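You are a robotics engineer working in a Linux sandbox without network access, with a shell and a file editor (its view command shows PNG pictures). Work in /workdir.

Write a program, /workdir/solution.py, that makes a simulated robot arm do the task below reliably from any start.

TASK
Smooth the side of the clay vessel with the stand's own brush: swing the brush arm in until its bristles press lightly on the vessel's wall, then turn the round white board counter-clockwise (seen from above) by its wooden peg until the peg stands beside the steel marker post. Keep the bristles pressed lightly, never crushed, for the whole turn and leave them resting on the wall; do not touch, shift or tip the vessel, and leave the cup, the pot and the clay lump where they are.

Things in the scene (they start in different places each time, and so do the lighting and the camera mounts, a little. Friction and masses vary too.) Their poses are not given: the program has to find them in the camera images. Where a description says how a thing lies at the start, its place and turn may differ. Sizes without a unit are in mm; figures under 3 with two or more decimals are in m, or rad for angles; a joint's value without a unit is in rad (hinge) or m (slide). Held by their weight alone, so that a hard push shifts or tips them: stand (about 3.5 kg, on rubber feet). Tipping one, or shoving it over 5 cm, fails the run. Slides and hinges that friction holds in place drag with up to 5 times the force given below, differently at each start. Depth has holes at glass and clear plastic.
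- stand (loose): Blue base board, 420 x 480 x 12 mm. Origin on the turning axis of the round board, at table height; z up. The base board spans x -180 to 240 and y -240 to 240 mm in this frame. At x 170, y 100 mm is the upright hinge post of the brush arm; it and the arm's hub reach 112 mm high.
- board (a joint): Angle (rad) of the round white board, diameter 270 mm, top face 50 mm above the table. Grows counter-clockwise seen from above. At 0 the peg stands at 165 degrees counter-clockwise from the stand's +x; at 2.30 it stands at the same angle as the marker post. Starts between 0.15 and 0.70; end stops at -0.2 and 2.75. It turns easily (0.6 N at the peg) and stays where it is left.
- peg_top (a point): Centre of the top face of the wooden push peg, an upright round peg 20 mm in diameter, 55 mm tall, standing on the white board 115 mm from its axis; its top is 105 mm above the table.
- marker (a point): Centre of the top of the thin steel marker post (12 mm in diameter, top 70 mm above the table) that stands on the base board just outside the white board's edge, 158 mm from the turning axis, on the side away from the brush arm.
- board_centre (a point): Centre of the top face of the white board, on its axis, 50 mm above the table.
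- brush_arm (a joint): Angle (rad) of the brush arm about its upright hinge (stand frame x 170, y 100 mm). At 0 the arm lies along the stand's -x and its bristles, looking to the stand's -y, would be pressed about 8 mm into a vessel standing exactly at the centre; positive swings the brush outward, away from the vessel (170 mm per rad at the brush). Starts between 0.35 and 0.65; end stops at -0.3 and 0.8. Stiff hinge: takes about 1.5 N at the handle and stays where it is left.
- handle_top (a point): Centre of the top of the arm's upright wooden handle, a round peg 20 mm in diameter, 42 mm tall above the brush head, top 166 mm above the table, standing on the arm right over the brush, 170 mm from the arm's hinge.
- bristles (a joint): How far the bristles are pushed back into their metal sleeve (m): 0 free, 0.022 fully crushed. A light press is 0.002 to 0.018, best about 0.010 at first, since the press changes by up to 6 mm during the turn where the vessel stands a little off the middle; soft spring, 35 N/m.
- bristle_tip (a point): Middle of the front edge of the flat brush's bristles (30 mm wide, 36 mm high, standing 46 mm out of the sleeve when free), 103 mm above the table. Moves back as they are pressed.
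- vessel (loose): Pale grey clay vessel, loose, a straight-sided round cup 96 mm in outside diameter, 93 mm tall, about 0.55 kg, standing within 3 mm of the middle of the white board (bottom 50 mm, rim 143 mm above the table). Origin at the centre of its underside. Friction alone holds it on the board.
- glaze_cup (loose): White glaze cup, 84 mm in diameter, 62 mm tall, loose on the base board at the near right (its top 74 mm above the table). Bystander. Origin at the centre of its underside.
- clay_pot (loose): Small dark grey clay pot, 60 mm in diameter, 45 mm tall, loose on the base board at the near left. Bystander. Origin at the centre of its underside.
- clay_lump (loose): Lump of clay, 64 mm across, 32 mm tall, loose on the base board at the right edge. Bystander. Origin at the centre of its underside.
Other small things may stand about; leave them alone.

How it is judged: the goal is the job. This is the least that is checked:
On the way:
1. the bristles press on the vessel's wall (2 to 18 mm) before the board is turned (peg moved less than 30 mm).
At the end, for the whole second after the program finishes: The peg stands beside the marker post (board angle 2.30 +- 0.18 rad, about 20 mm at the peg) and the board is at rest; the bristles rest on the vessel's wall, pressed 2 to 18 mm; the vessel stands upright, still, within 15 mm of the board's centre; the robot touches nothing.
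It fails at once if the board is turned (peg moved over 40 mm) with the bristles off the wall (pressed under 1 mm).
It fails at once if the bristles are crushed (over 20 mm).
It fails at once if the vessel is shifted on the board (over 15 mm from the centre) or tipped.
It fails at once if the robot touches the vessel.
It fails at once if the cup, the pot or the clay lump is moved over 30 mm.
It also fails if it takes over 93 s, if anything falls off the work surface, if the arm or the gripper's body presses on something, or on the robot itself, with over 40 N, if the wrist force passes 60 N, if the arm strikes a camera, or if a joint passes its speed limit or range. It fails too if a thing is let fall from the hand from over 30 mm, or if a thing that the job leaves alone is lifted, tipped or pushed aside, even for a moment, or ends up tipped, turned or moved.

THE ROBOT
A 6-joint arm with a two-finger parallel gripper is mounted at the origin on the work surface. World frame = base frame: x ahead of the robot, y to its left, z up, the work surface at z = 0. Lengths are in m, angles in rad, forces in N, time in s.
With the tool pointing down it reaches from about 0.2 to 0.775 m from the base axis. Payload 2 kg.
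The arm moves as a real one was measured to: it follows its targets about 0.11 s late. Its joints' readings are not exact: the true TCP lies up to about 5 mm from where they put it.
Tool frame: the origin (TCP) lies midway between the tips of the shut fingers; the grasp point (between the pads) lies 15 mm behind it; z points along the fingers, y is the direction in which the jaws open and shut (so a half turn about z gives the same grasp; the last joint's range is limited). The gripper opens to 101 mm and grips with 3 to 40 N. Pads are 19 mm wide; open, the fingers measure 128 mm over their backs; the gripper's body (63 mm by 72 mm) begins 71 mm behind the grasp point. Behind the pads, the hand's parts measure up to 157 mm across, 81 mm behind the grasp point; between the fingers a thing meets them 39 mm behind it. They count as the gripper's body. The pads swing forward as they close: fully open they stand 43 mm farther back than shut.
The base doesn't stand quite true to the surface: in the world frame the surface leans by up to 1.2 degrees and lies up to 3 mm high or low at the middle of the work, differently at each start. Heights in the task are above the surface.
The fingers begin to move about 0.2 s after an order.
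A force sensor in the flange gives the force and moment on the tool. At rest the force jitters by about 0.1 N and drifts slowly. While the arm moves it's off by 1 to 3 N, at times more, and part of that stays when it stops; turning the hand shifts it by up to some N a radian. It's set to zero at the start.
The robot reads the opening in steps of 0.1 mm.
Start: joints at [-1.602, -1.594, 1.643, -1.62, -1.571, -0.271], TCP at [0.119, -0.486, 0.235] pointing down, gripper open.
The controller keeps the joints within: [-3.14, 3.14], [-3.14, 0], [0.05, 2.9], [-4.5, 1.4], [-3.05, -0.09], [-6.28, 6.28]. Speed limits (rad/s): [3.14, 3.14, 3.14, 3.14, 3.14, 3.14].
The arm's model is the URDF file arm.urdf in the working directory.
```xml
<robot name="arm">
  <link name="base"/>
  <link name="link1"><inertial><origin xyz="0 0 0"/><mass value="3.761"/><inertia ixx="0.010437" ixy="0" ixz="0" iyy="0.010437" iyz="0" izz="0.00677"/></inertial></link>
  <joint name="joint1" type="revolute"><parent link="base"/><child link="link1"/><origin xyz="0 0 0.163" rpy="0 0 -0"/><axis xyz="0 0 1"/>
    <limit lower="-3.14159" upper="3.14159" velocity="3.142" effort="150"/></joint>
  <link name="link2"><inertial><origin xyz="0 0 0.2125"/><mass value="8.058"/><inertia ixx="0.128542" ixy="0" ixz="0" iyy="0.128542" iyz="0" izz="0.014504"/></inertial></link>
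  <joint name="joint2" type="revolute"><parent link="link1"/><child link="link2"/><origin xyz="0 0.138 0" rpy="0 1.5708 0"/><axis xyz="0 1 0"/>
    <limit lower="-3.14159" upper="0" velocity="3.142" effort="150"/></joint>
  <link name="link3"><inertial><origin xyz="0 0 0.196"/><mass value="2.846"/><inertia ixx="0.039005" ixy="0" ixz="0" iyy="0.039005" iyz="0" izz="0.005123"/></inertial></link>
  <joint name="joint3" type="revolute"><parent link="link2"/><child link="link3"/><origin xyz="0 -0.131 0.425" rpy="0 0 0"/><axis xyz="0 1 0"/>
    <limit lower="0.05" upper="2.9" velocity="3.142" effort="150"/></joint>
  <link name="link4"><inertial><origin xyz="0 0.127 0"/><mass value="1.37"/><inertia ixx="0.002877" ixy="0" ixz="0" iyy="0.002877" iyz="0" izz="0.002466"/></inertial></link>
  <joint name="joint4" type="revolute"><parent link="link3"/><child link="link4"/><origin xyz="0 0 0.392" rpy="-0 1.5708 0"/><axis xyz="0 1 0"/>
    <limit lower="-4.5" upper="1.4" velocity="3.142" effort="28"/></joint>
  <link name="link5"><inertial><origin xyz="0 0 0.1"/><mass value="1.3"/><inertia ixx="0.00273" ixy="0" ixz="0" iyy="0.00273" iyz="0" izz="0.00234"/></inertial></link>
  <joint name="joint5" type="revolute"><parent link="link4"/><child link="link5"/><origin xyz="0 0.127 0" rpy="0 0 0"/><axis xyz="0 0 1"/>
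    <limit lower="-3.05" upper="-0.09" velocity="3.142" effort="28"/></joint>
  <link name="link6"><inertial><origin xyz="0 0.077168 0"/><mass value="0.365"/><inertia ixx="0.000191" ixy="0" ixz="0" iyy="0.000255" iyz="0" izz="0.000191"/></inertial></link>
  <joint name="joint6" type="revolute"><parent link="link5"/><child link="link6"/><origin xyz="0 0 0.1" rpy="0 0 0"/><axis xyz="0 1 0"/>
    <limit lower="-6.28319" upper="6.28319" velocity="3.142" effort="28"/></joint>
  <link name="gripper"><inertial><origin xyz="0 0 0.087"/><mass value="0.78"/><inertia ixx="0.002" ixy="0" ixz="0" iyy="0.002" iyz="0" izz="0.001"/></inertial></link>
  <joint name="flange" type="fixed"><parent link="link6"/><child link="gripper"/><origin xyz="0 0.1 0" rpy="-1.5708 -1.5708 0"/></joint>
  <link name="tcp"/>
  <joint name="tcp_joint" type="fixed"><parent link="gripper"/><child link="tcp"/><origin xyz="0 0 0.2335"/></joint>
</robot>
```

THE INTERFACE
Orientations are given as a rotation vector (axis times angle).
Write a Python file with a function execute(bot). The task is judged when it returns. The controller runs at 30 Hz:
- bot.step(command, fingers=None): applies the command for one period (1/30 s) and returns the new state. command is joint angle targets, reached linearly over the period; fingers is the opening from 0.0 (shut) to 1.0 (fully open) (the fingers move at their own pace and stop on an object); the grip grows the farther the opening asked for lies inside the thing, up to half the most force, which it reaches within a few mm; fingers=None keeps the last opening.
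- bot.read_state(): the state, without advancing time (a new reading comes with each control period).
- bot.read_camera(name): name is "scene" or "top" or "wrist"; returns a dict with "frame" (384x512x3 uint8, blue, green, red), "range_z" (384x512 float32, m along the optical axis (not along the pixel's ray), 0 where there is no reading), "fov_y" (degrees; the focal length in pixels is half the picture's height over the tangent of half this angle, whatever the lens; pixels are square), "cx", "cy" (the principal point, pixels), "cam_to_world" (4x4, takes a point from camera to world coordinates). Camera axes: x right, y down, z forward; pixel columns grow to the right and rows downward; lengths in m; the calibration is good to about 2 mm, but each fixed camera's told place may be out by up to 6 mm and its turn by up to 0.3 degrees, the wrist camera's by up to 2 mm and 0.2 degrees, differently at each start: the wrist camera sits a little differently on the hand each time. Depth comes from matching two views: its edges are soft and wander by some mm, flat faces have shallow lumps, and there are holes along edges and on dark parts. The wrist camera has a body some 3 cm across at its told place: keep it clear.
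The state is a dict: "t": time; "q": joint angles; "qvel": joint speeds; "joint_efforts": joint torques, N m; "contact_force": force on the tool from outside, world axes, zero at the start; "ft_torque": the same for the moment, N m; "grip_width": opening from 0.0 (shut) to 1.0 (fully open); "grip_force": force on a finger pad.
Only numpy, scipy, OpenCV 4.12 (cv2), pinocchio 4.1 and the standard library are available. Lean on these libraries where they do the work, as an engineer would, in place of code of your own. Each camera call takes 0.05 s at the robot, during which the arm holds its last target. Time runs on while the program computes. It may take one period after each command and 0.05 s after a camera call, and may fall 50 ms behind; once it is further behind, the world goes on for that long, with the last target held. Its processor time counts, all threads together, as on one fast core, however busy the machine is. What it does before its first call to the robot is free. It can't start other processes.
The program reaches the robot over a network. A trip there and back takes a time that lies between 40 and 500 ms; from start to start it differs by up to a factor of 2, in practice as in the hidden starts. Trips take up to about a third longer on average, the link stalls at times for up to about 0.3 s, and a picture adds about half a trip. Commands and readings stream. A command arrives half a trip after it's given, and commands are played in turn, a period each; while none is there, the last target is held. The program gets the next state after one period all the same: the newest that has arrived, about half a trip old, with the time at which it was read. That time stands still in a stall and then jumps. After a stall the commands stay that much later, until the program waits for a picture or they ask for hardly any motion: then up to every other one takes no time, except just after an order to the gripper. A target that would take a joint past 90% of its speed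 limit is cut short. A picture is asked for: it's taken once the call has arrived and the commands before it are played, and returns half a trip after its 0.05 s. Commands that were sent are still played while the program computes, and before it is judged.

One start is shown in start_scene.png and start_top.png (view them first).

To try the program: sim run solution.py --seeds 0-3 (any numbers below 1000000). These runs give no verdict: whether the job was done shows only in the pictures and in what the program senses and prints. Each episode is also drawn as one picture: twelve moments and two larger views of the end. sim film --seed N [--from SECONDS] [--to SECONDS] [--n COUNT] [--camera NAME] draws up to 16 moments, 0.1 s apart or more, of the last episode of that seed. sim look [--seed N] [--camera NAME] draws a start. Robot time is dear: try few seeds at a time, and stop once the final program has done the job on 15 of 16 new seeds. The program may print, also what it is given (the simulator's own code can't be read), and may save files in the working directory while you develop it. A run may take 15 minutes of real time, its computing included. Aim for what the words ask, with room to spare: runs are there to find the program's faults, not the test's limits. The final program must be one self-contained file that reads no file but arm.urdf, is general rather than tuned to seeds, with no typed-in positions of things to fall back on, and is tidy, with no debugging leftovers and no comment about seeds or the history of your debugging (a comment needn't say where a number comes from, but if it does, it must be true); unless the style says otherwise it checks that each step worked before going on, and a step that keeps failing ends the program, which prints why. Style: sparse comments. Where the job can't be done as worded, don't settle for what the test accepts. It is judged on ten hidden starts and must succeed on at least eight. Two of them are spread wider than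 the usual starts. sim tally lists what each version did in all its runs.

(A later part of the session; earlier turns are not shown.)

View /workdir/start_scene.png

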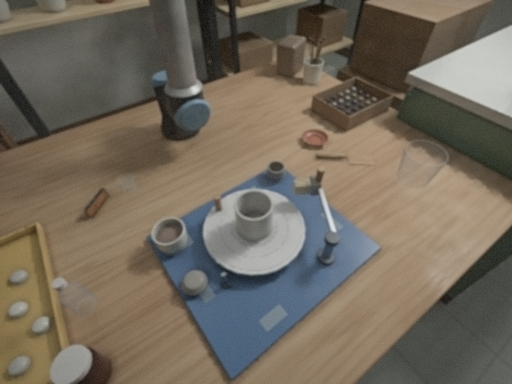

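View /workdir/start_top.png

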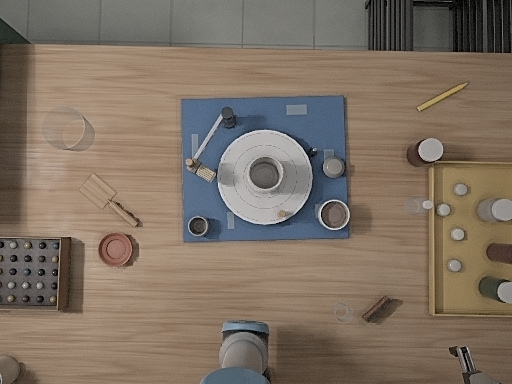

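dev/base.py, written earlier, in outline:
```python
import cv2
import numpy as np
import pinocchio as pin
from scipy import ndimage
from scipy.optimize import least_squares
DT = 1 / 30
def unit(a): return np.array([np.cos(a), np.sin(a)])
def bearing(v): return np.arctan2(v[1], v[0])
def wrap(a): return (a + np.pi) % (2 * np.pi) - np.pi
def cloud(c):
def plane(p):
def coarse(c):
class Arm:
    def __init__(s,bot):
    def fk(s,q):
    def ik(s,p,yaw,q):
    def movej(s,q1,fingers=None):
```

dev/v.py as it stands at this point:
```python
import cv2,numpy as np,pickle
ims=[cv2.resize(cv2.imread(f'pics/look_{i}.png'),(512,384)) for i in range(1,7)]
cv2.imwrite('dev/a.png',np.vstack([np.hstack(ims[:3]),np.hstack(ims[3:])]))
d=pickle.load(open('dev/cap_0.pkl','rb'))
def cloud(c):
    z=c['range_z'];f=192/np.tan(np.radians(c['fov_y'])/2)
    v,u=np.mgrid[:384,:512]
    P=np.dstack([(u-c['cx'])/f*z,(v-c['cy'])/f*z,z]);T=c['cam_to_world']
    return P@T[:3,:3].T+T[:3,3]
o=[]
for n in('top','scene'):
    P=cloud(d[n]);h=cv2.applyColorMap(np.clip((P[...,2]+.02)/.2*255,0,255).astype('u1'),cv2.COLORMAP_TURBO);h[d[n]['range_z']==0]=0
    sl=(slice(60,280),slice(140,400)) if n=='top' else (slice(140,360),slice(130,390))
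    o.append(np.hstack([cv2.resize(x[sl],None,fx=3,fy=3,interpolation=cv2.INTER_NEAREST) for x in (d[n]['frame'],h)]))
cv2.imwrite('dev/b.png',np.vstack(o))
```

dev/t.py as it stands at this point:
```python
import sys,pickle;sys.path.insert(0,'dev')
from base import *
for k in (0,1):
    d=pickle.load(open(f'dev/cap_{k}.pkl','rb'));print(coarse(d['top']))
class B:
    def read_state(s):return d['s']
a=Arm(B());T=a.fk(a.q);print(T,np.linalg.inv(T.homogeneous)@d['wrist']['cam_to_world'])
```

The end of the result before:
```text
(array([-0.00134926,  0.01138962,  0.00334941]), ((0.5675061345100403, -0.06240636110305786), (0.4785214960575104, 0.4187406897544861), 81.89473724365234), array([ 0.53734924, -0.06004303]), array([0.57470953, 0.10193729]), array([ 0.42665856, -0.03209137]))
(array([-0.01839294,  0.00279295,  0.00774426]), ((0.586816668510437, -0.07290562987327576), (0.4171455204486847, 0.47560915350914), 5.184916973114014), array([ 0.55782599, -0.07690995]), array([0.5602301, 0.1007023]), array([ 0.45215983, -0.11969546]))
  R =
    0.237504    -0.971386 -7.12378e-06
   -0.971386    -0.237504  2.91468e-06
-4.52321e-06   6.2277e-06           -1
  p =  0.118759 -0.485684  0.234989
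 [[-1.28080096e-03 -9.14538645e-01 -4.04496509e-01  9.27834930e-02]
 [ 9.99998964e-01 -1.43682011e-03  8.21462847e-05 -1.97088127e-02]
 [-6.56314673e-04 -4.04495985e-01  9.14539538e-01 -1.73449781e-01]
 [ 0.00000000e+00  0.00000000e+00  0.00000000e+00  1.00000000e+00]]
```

```bash
cd /workdir; cat dev/base.py > dev/cap2.py; cat >> dev/cap2.py <<'E'
import pickle,glob
def execute(bot):
    a=Arm(bot); top=bot.read_camera('top'); pl,rect,C,H,G=coarse(top)
    yaw=wrap(bearing(np.array(rect[0])-C)); print(yaw)
    ex,ey=unit(yaw),unit(yaw+np.pi/2)
    out={'top':top,'views':[]}
    gy=wrap(bearing(G-C)-np.pi)
    for p,z,y,f in [(C,.30,yaw,1),(C-.05*ex,.30,yaw,1),(C-.05*ex+.05*ey,.24,yaw,1),(C+.1*ey,.22,yaw,.4),(H,.2,yaw-.5,.4),(G,.2,gy,.4),(G,.14,gy,.25),(G,.2,gy,.25),(C-.11*ey,.2,yaw+1.8,.25)]:
        a.movej(a.ik([*p,z+p@pl[:2]+pl[2]],y,a.q),f); s=a.hold(.6)
        out['views'].append((bot.read_camera('wrist'),bot.read_state()))
        print(bot.read_state()['t'],bot.read_state()['grip_width'],bot.read_state()['contact_force'],bot.read_state()['q']-a.q)
    k=len(glob.glob('/workdir/dev/w_*.pkl'))
    pickle.dump(out,open(f'/workdir/dev/w_{k}.pkl','wb'))
E
sim run dev/cap2.py --seeds 2; cat > dev/v.py <<'E'
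import sys,pickle;sys.path.insert(0,'dev')
from base import *
d=pickle.load(open('dev/w_0.pkl','rb'))
I=[v[0]['frame'] for v in d['views']]
D=[]
for v in d['views']:
    P=cloud(v[0]);h=cv2.applyColorMap(np.clip((np.nan_to_num(P[...,2])+.02)/.2*255,0,255).astype('u1'),cv2.COLORMAP_TURBO);h[v[0]['range_z']==0]=0;D.append(h)
for n,X in(('a',I),('b',D)):cv2.imwrite(f'dev/{n}.png',np.vstack([np.hstack(X[i:i+3]) for i in(0,3,6)]))
E
python3 dev/v.py
```

View /workdir/dev/a.png

View /workdir/dev/b.png

```text
seed 2: ran (20.24 s)
  peaks (forces smoothed over 0.04 s; joint_speed as a share of its limit): {'wrist_N': 1.26, 'joint_speed': 0.41}
  printed:
    -0.19586733187335215
    3.0583 0.9994047619047619 [-0.01184909  0.68310287 -0.52258122] [-5.63963764e-07 -3.10185250e-06  1.95539712e-06  4.62429630e-06
      4.65878386e-06  4.43096030e-06]
    4.6833 0.9994047619047619 [0.88878664 0.72016205 0.58846387] [ 8.05232166e-06  1.66793120e-06 -3.07330695e-06  4.86334572e-06
      4.65989050e-06  1.04724390e-06]
    6.3333 0.9994047619047619 [-0.27849517  0.83354793  0.79437209] [-4.38989839e-06 -4.81341875e-06 -1.06841265e-07 -3.25105444e-06
      4.65681306e-06  6.05038945e-07]
    7.975 0.40044642857142854 [-0.62551556  1.39406671 -0.09533016] [-6.59577011e-06  2.75968213e-06 -2.66594188e-06  4.04678388e-06
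      4.68327115e-06 -1.60081162e-06]
    9.7917 0.40044642857142854 [-0.16904032 -0.2297027   0.12830233] [-6.86452231e-06  1.81644871e-06  4.68815683e-06 -3.22772667e-07
      5.64326873e-06  2.13024505e-06]
    11.8833 0.40044642857142854 [5.00113132e-04 9.75341211e-01 4.14827945e-01] [ 1.72755975e-06 -3.11503197e-06  4.65987809e-06  1.69529908e-06
     -7.32143204e-06 -7.24454635e-07]
    13.5667 0.24985119047619048 [-0.3908041   1.14073481  0.28076887] [ 1.77908212e-06 -3.39735710e-06 -1.03863159e-05  5.02322762e-06
     -7.32070961e-06 -6.73321376e-07]
    15.2417 0.24985119047619048 [ 0.12258023  1.64825521 -0.46488535] [ 1.77912077e-06 -3.18987796e-06  4.74023031e-06  1.68922496e-06
      4.67928555e-06 -6.73282730e-07]
    18.875 0.24985119047619048 [-2.66434228  2.2870968   0.54644327] [-5.47991869e-06  5.71930683e-06 -3.24411220e-06 -2.04980432e-06
     -1.95738228e-06 -4.84997261e-07]
seed 2 drawn, picture: /workdir/pics/film_3_2.png
1 run
```

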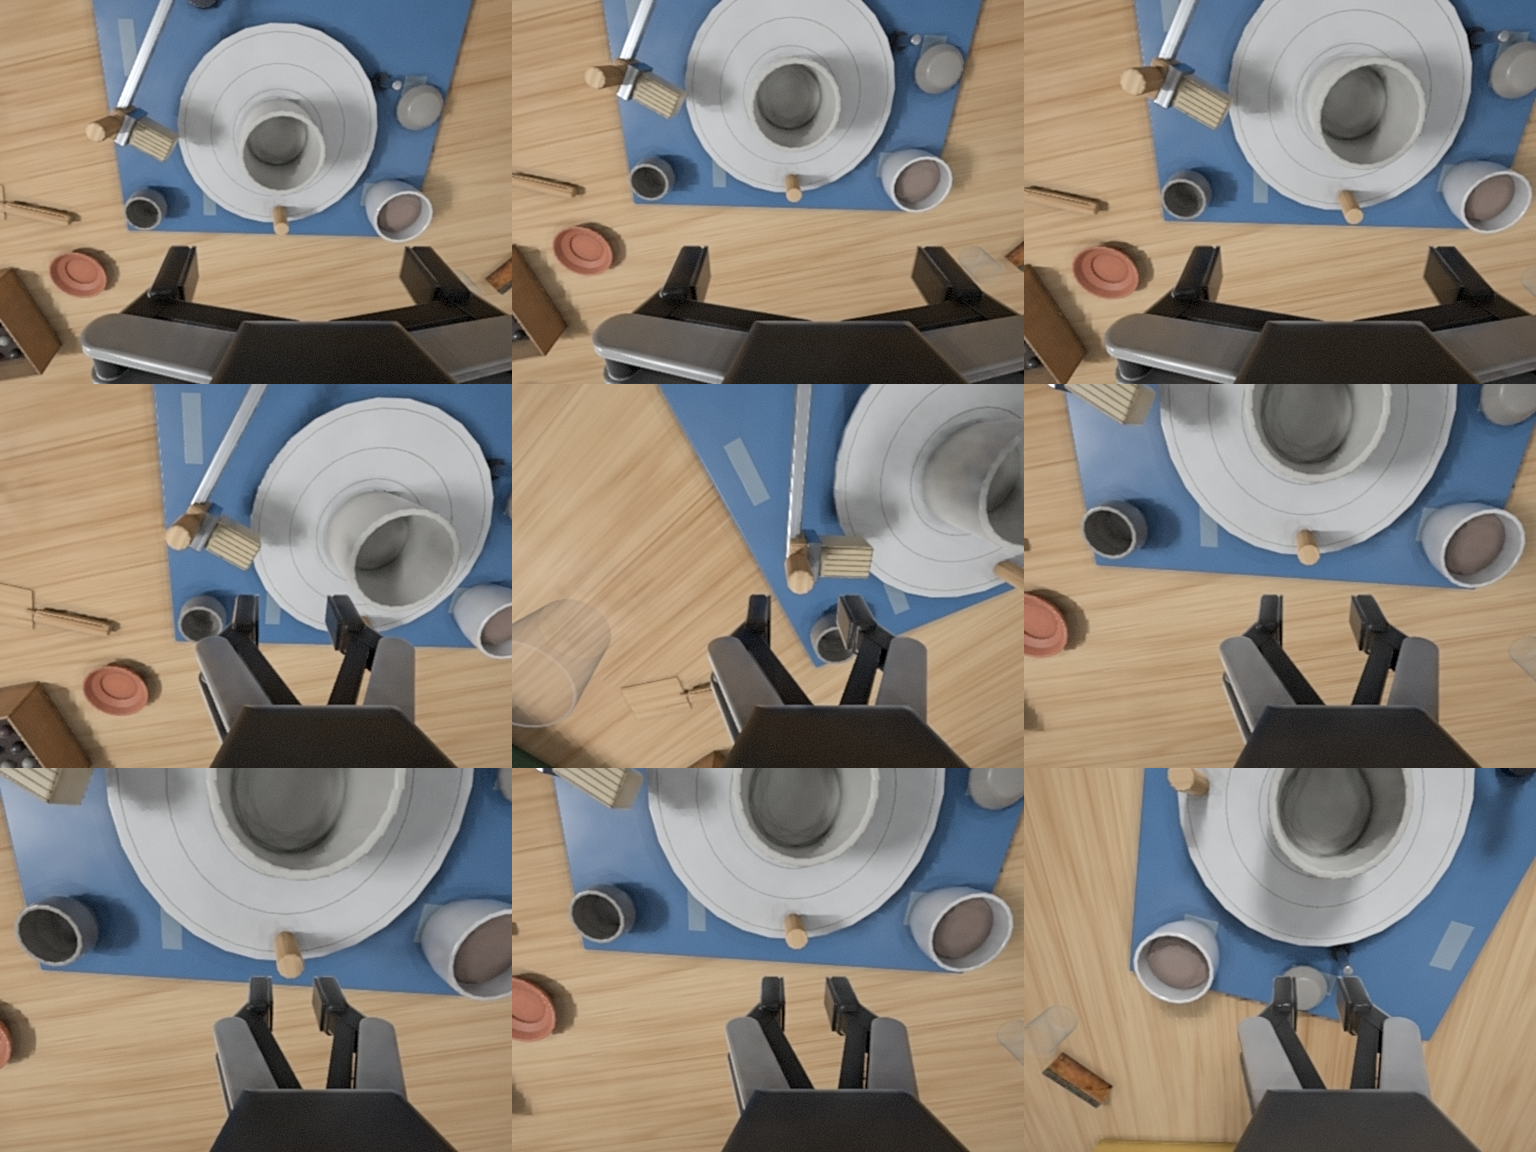

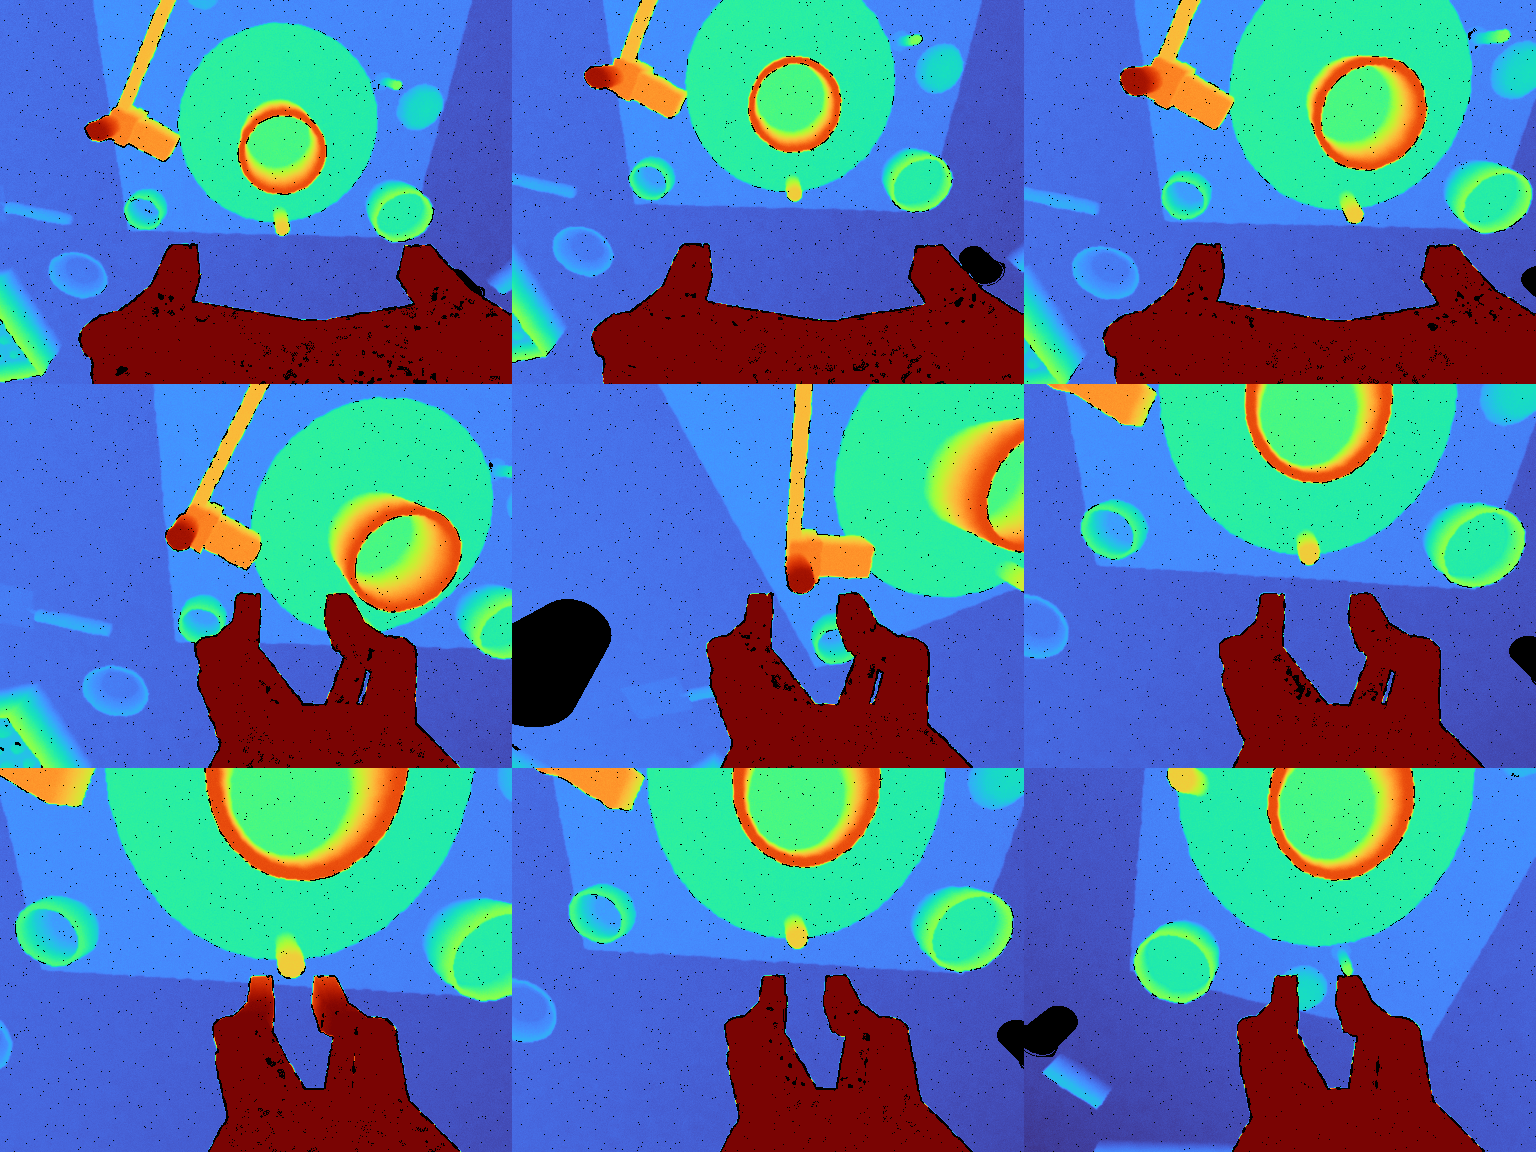

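```bash
cd /workdir; cat > dev/v.py <<'E'
import sys,pickle;sys.path.insert(0,'dev')
from base import *
np.set_printoptions(precision=4,suppress=True)
d=pickle.load(open('dev/w_0.pkl','rb'))
pl,rect,C,H,G=coarse(d['top']);print(pl,rect,C,H,G)
yaw=wrap(bearing(np.array(rect[0])-C));R=np.array([unit(yaw),unit(yaw+np.pi/2)])
o=[]
for c in [d['top']]+[d['views'][i][0] for i in(0,3,4)]:
    P=cloud(c);h=P[...,2]-P[...,:2]@pl[:2]-pl[2];S=(P[...,:2]-C)@R.T
    r=np.linalg.norm(S,axis=2);m=(r>.06)&(r<.125)&(abs(h-.05)<.01)
    q=plane(P[m]);h=P[...,2]-P[...,:2]@q[:2]-q[2]+.05;print(q,np.std(h[m]))
    for n,m in(('base',(abs(h-.012)<.008)&(r<.18)&(r>.15)),('handle',(h>.155)&(h<.175)&(np.linalg.norm(P[...,:2]-H,axis=2)<.02)),('peg',(h>.095)&(h<.12)&(np.linalg.norm(P[...,:2]-G,axis=2)<.02))):
        if m.any():print(n,m.sum(),np.percentile(h[m],[25,50,75,95]),S[m].mean(0))
    im=np.zeros((900,800,3),'u1');m=(h<.18)&(h>.0)
    k=np.argsort(h[m]);s=S[m][k];col=c['frame'][m][k]
    for (x,y),cc,hh in zip(s,col,h[m][k]):
        if hh>.06: cv2.circle(im,(int((.25-y)*2500),int((.22-x)*2500)),1,cv2.applyColorMap(np.array([[int((hh-.06)/.12*255)]],'u1'),cv2.COLORMAP_TURBO)[0,0].tolist(),-1)
    for t in np.arange(-.2,.26,.05):
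        cv2.line(im,(int((.25-t)*2500),0),(int((.25-t)*2500),900),(70,70,70));cv2.line(im,(0,int((.22-t)*2500)),(800,int((.22-t)*2500)),(70,70,70))
    o.append(im[:720])
cv2.imwrite('dev/a.png',np.vstack([np.hstack(o[:2]),np.hstack(o[2:])]))
cv2.imwrite('dev/b.png',cv2.resize(d['views'][4][0]['frame'][100:260,230:400],None,fx=5,fy=5,interpolation=cv2.INTER_CUBIC))
E
python3 dev/v.py
```

View /workdir/dev/a.png

View /workdir/dev/b.png

```text
[ 0.006   0.0134 -0.0007] ((0.5853354930877686, -0.008992373943328857), (0.47638365626335144, 0.41593819856643677), 76.03685760498047) [ 0.5562 -0.0032] [0.6203 0.1688] [0.4389 0.0153]
[0.0057 0.0163 0.0495] 0.0027453961101668992
base 3312 [0.0104 0.0122 0.0142 0.0171] [-0.0048 -0.0021]
handle 29 [0.1618 0.1635 0.1667 0.1688] [0.0296 0.182 ]
peg 20 [0.1007 0.1026 0.1041 0.1069] [-0.1186 -0.0041]
[0.0059 0.01   0.0493] 0.0009799670070425788
base 10977 [0.0114 0.0121 0.0127 0.014 ] [ 0.0331 -0.0008]
handle 348 [0.1622 0.1649 0.1656 0.1665] [0.0259 0.177 ]
peg 165 [0.1013 0.1042 0.1052 0.1059] [-0.1187 -0.0106]
[0.0059 0.0109 0.0496] 0.0009283993535755849
base 9906 [0.0115 0.0121 0.0127 0.0141] [0.0379 0.0022]
handle 556 [0.164  0.1655 0.166  0.1668] [0.0269 0.1787]
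[0.0056 0.0121 0.0498] 0.0009297332412786236
base 4454 [0.0115 0.0121 0.0126 0.0137] [-0.04    0.1034]
handle 582 [0.1637 0.1654 0.166  0.1667] [0.029  0.1798]
```

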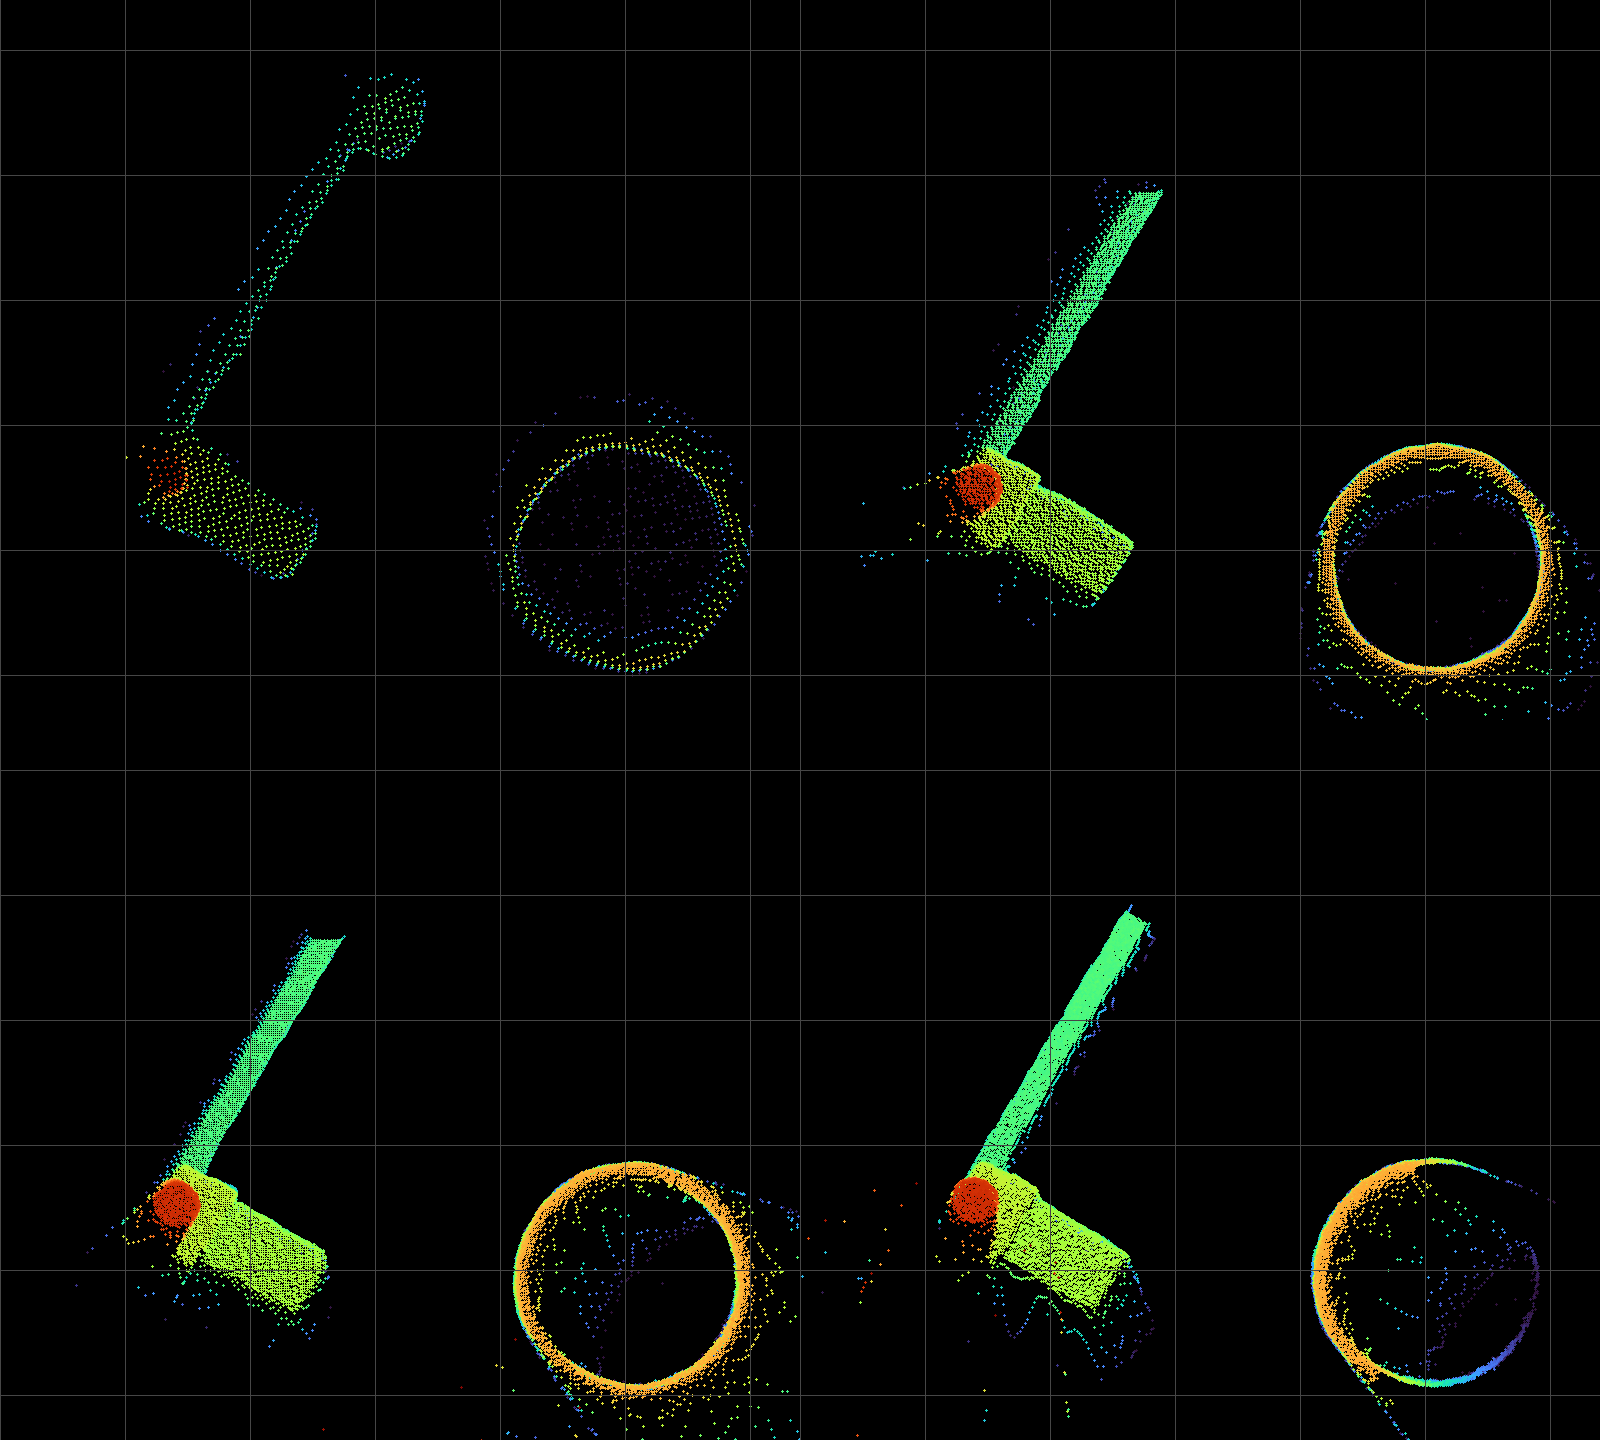

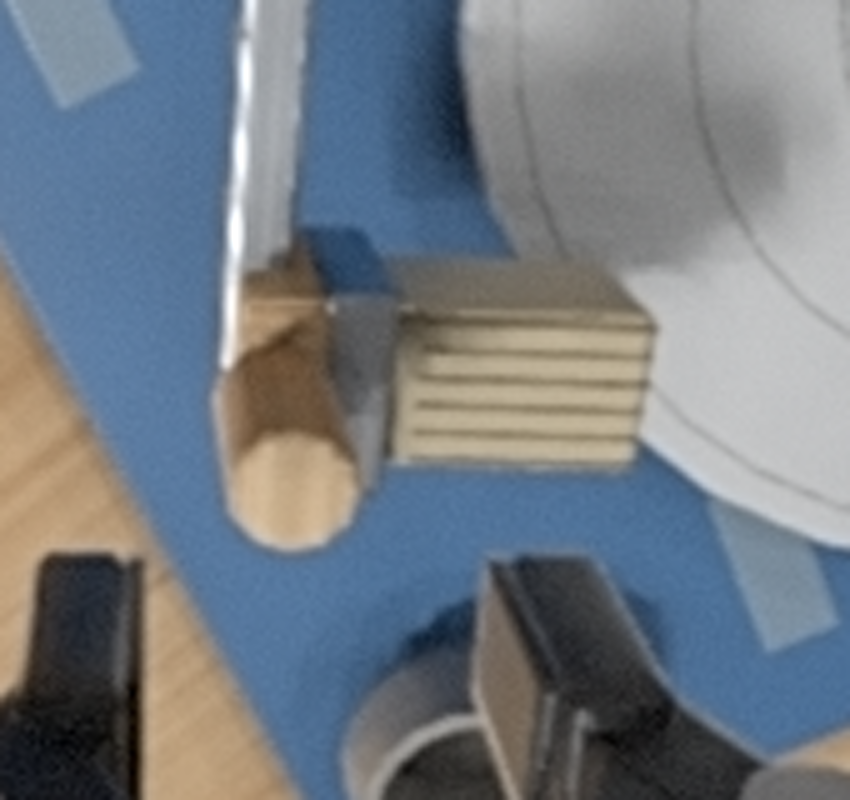

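```bash
cd /workdir; cat > solution.py <<'E'
"""Swing the stand's brush onto the vessel, then turn the board until its peg is at the marker."""
import cv2
import numpy as np
import pinocchio as pin
from scipy import ndimage, signal
from scipy.optimize import least_squares

DT = 1 / 30
FULL_OPENING = 0.101

# Part dimensions; heights are above the table, points are in the stand's frame.
BASE_MIN, BASE_MAX, BASE_H = np.array([-0.18, -0.24]), np.array([0.24, 0.24]), 0.012
BOARD_R, BOARD_H = 0.135, 0.050
VESSEL_R, VESSEL_H = 0.048, 0.143
POST_R = 0.010
PEG_ORBIT, PEG_H = 0.115, 0.105
HINGE = np.array([0.17, 0.10])
HANDLE_ORBIT, HANDLE_H = 0.170, 0.166
BRUSH_REACH = 0.067  # handle's axis to the free bristle tip, measured in wrist pictures
MARKER_BEARING = np.radians(165) + 2.30

PRESS_AIM, PRESS_TOLERANCE, PRESS_FIRST = 0.010, 0.0015, 0.003
PRESS_LIGHT = (0.004, 0.016)
TURN_TOLERANCE = 0.05
WIDE, CAGE = 0.042, 0.023  # jaw openings: to pass over a post, and to hold it loosely
CAGE_DEPTH = 0.024
CLEAR_H = 0.195
TRIES = 4


class Failure(Exception):
    pass


class Blocked(Failure):
    pass


def unit(angle):
    return np.stack([np.cos(angle), np.sin(angle)], axis=-1)


def bearing(v):
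    return np.arctan2(v[..., 1], v[..., 0])


def length(v):
    return np.linalg.norm(v, axis=-1)


def wrap(angle):
    return (angle + np.pi) % (2 * np.pi) - np.pi


def planar(xy, height=0.0, yaw=0.0):
    return pin.SE3(pin.rpy.rpyToMatrix(0.0, 0.0, float(yaw)), np.array([*xy, height], float))


class View:
    """A depth picture as points in a frame that can be shifted."""

    def __init__(self, shot, frame):
        depth = shot["range_z"]
        self.valid = depth > 0
        nearest = ndimage.distance_transform_edt(~self.valid, return_distances=False, return_indices=True)
        depth = depth[tuple(nearest)]
        focal = depth.shape[0] / 2 / np.tan(np.radians(shot["fov_y"]) / 2)
        row, col = np.indices(depth.shape)
        self.local = np.dstack([(col - shot["cx"]) / focal * depth, (row - shot["cy"]) / focal * depth, depth])
        self.camera = np.asarray(shot["cam_to_world"])
        self.frame = frame
        self.shift(pin.SE3.Identity())

    def shift(self, step):
        self.frame = self.frame * step
        to_frame = self.frame.inverse().homogeneous @ self.camera
        self.eye = to_frame[:3, 3]
        self.points = self.local @ to_frame[:3, :3].T + self.eye
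        self.xy, self.h = self.points[..., :2], self.points[..., 2]

    def on_level(self, mask, height):
        """Where the masked pixels' rays meet a level plane; free of depth noise."""
        rays = self.points[mask] - self.eye
        return self.eye[:2] + rays[:, :2] * ((height - self.eye[2]) / rays[:, 2:])

    def level(self, mask, height, what):
        """Tilt and lift the frame so that the masked face lies flat at the given height."""
        points = self.points[mask & self.valid]
        if len(points) < 1500:
            raise Failure(f"{what} is not in view")
        points = points[::len(points) // 1500]
        design = np.c_[points[:, :2], np.ones(len(points))]
        a, b, c = least_squares(lambda k: design @ k - points[:, 2], [0, 0, np.median(points[:, 2])],
                                loss="cauchy", f_scale=0.002).x
        tilt = pin.exp3(np.array([b, -a, 0.0]))
        self.shift(pin.SE3(tilt, np.array([0, 0, c]) - height * tilt[:, 2]))

    def centre_on_board(self):
        self.level((abs(self.h - BOARD_H) < 0.012) & (abs(length(self.xy) - 0.093) < 0.03), BOARD_H, "the board")
        low = self.h < (BASE_H + BOARD_H) / 2
        beside_face = ndimage.binary_dilation(abs(self.h - BOARD_H) < 0.006, iterations=3)
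        outline = ndimage.binary_dilation(low) & ndimage.binary_dilation(~low) & beside_face
        edge = self.on_level(outline, BOARD_H)
        self.shift(planar(fit_circle(edge[abs(length(edge) - BOARD_R) < 0.02], BOARD_R, "the board's edge")))

    def post_top(self, zone, height, what):
        """Centre of the top face of the round post that stands within the zone."""
        labels, count = ndimage.label(zone & (abs(self.h - height) < 0.005))
        if not count:
            raise Failure(f"{what} is not in view")
        top = self.on_level(labels == 1 + np.argmax(np.bincount(labels.ravel())[1:]), height)
        centre = top.mean(axis=0)
        spread = np.sqrt(2 * np.mean(length(top - centre) ** 2))
        if abs(spread - POST_R) > 0.004:
            raise Failure(f"{what} is not clearly seen")
        return centre

    def handle(self):
        zone = (abs(length(self.xy - HINGE) - HANDLE_ORBIT) < 0.025) & (self.xy[..., 0] < HINGE[0] - 0.08)
        return self.post_top(zone, HANDLE_H, "the brush handle")

    def peg(self):
        zone = (abs(length(self.xy) - PEG_ORBIT) < 0.02) & (self.xy[..., 1] < 0.04)
        return self.post_top(zone, PEG_H, "the peg")

    def vessel(self):
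        rim = (abs(self.h - VESSEL_H) < 0.004) & (length(self.xy) < VESSEL_R + 0.018) & self.valid
        return fit_circle(self.on_level(rim, VESSEL_H), VESSEL_R - 0.003, "the vessel's rim")


def fit_circle(points, radius, what):
    if len(points) < 60:
        raise Failure(f"{what} is not in view")
    fit = least_squares(lambda k: length(points - k[:2]) - k[2], [0, 0, radius], loss="cauchy", f_scale=0.002)
    if abs(fit.x[2] - radius) > 0.005:
        raise Failure(f"{what} is not clearly seen")
    return fit.x[:2]


def locate_stand(shot):
    """The stand's frame from the overhead picture: the board gives its origin, the base its turn."""
    view = View(shot, pin.SE3.Identity())
    in_reach = length(view.xy) < 0.9
    view.level(in_reach & (abs(view.h) < 0.03), 0.0, "the table")

    cell = 0.005
    edges = np.arange(-0.9, 0.9, cell)
    face = view.xy[in_reach & (abs(view.h - BOARD_H) < 0.008)]
    grid = np.histogram2d(*face.T, bins=[edges, edges])[0] > 0
    r = cell * np.hypot(*np.mgrid[-34:35, -34:35])
    template = np.select([r < VESSEL_R, r < BOARD_R, r < BOARD_R + 0.035], [0.0, 1.0, -1.0])
    score = signal.fftconvolve(grid, template, mode="same")
    if score.max() < 0.5 * (template > 0).sum():
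        raise Failure("the round board is not in view")
    view.shift(planar(edges[list(np.unravel_index(score.argmax(), score.shape))] + cell / 2))
    view.centre_on_board()

    around = (abs(length(view.xy) - 0.26) < 0.09) & (view.h < 2 * BASE_H)
    xy = view.xy[around]
    raised = np.clip(view.h[around], 0, BASE_H) - BASE_H / 2

    def fit(yaw):
        turned = xy @ np.stack([unit(yaw), unit(yaw + np.pi / 2)], axis=1)
        return raised[np.all((turned > BASE_MIN) & (turned < BASE_MAX), axis=1)].sum()

    yaw = max(np.radians(np.arange(-180, 180, 4)), key=fit)
    yaw = max(yaw + np.radians(np.arange(-4, 4, 0.2)), key=fit)
    view.shift(planar((0, 0), yaw=yaw))
    if ((length(view.xy - HINGE) < 0.02) & (abs(view.h - 0.11) < 0.015)).sum() < 20:
        raise Failure("the brush arm's hinge is not where the stand's outline puts it")
    return view
E
cat > dev/t.py <<'E'
import sys,pickle,time;sys.path.insert(0,'.')
from solution import *
np.set_printoptions(precision=1,suppress=True)
def tr(f):
    try:return f()*1000
    except Failure as e:return str(e)
def warp(shot,v,h,c,ang,size=(.11,.05),s=10000):
    y,x=np.mgrid[:int(size[1]*s),:int(size[0]*s)]/s
    xy=c+(x[...,None]-.02)*unit(ang)+(y[...,None]-size[1]/2)*unit(ang-np.pi/2)
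    P=np.dstack([xy,np.full(x.shape,h)]);T=np.linalg.inv(v.camera)@v.frame.homogeneous
    Q=P@T[:3,:3].T+T[:3,3];f=192/np.tan(np.radians(shot['fov_y'])/2)
    return cv2.remap(shot['frame'],(Q[...,0]/Q[...,2]*f+shot['cx']).astype('f4'),(Q[...,1]/Q[...,2]*f+shot['cy']).astype('f4'),cv2.INTER_CUBIC)
if __name__=='__main__':
  for f in('cap_0','cap_1','w_0'):
    d=pickle.load(open(f'dev/{f}.pkl','rb'));t=time.time();v=locate_stand(d['top'])
    print(time.time()-t,v.frame.translation*1000,np.degrees(pin.rpy.matrixToRpy(v.frame.rotation)),tr(v.handle),tr(v.peg),tr(v.vessel),'hub',1000*v.on_level((length(v.xy-HINGE)<.03)&(v.h>.106),.112).mean(0))
  o=[]
  for i,(s,_) in enumerate(d['views']):
    t=time.time();w=View(s,v.frame)
    try:w.centre_on_board()
    except Failure as e:print(e);continue
    m=(abs(length(w.xy)-.158)<.012)&(abs(w.h-.068)<.005)&(abs(wrap(bearing(w.xy)-MARKER_BEARING))<.2)
    print(i,round(time.time()-t,2),w.frame.translation*1000,tr(w.handle),tr(w.peg),tr(w.vessel),np.degrees(bearing(w.xy[m].mean(0)))%360 if m.any() else None)
    if i in(0,2,3,4):
        H=w.handle();a=bearing(H-HINGE)+np.pi/2+.045
        ims=[warp(s,w,h,H,a) for h in(.166,.121)]
        for im in ims:
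            for x in range(0,1100,100):cv2.line(im,(x,235),(x,265),(0,0,255))
        o.append(np.hstack([ims[0][50:450,50:350],ims[1][50:450]]))
  cv2.imwrite('dev/a.png',np.vstack(o))
E
OMP_NUM_THREADS=1 python3 dev/t.py
```

View /workdir/dev/a.png

```text
0.6241624355316162 [537.2 -58.8   1.8] [ 0.6  0.2 -7.8] [ 16.  166.6] the peg is not clearly seen the vessel's rim is not in view hub [168.   99.7]
0.4893324375152588 [556.  -76.1  -3. ] [-0.1  1.2  5.4] [ 17.  175.1] the peg is not clearly seen the vessel's rim is not in view hub [164.6  98.9]
0.600306510925293 [555.2  -2.    2.5] [  0.9  -0.1 -13.8] [ 22.8 183.9] [-116.8   -8.4] the vessel's rim is not in view hub [165.6 103.9]
0 0.12 [549.5  -6.6   2.4] [ 24.2 184.7] [-112.1   -9.8] [1.9 1.5] 297.4482448806526
1 0.12 [549.7  -5.9   2.5] [ 22.5 184.9] [-111.5   -9.4] [0.8 1.6] 297.1855911833286
2 0.12 [550.3  -5.4   2.6] [ 23.1 185. ] [-111.9   -8.8] [1.1 2.2] 297.3641920296526
3 0.12 [551.2  -5.7   2.7] [ 23.4 185.5] the peg is not in view [1.7 2.5] None
4 0.13 [552.9  -5.6   2.8] [ 23.5 186.4] the peg is not in view [1.  2.6] None
5 0.12 [549.4  -4.5   2.4] the brush handle is not in view [-112.4   -9.2] [0.2 1.2] None
6 0.11 [549.5  -4.5   2.4] the brush handle is not in view [-112.4   -9.2] [0.3 1.6] None
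7 0.1 [549.7  -4.6   2.4] the brush handle is not in view [-112.7   -9.1] [-0.1  1.3] None
8 0.12 [549.8  -6.8   2.1] the brush handle is not in view [-113.2  -10.6] [-0.1  1. ] 297.03881078548216
```

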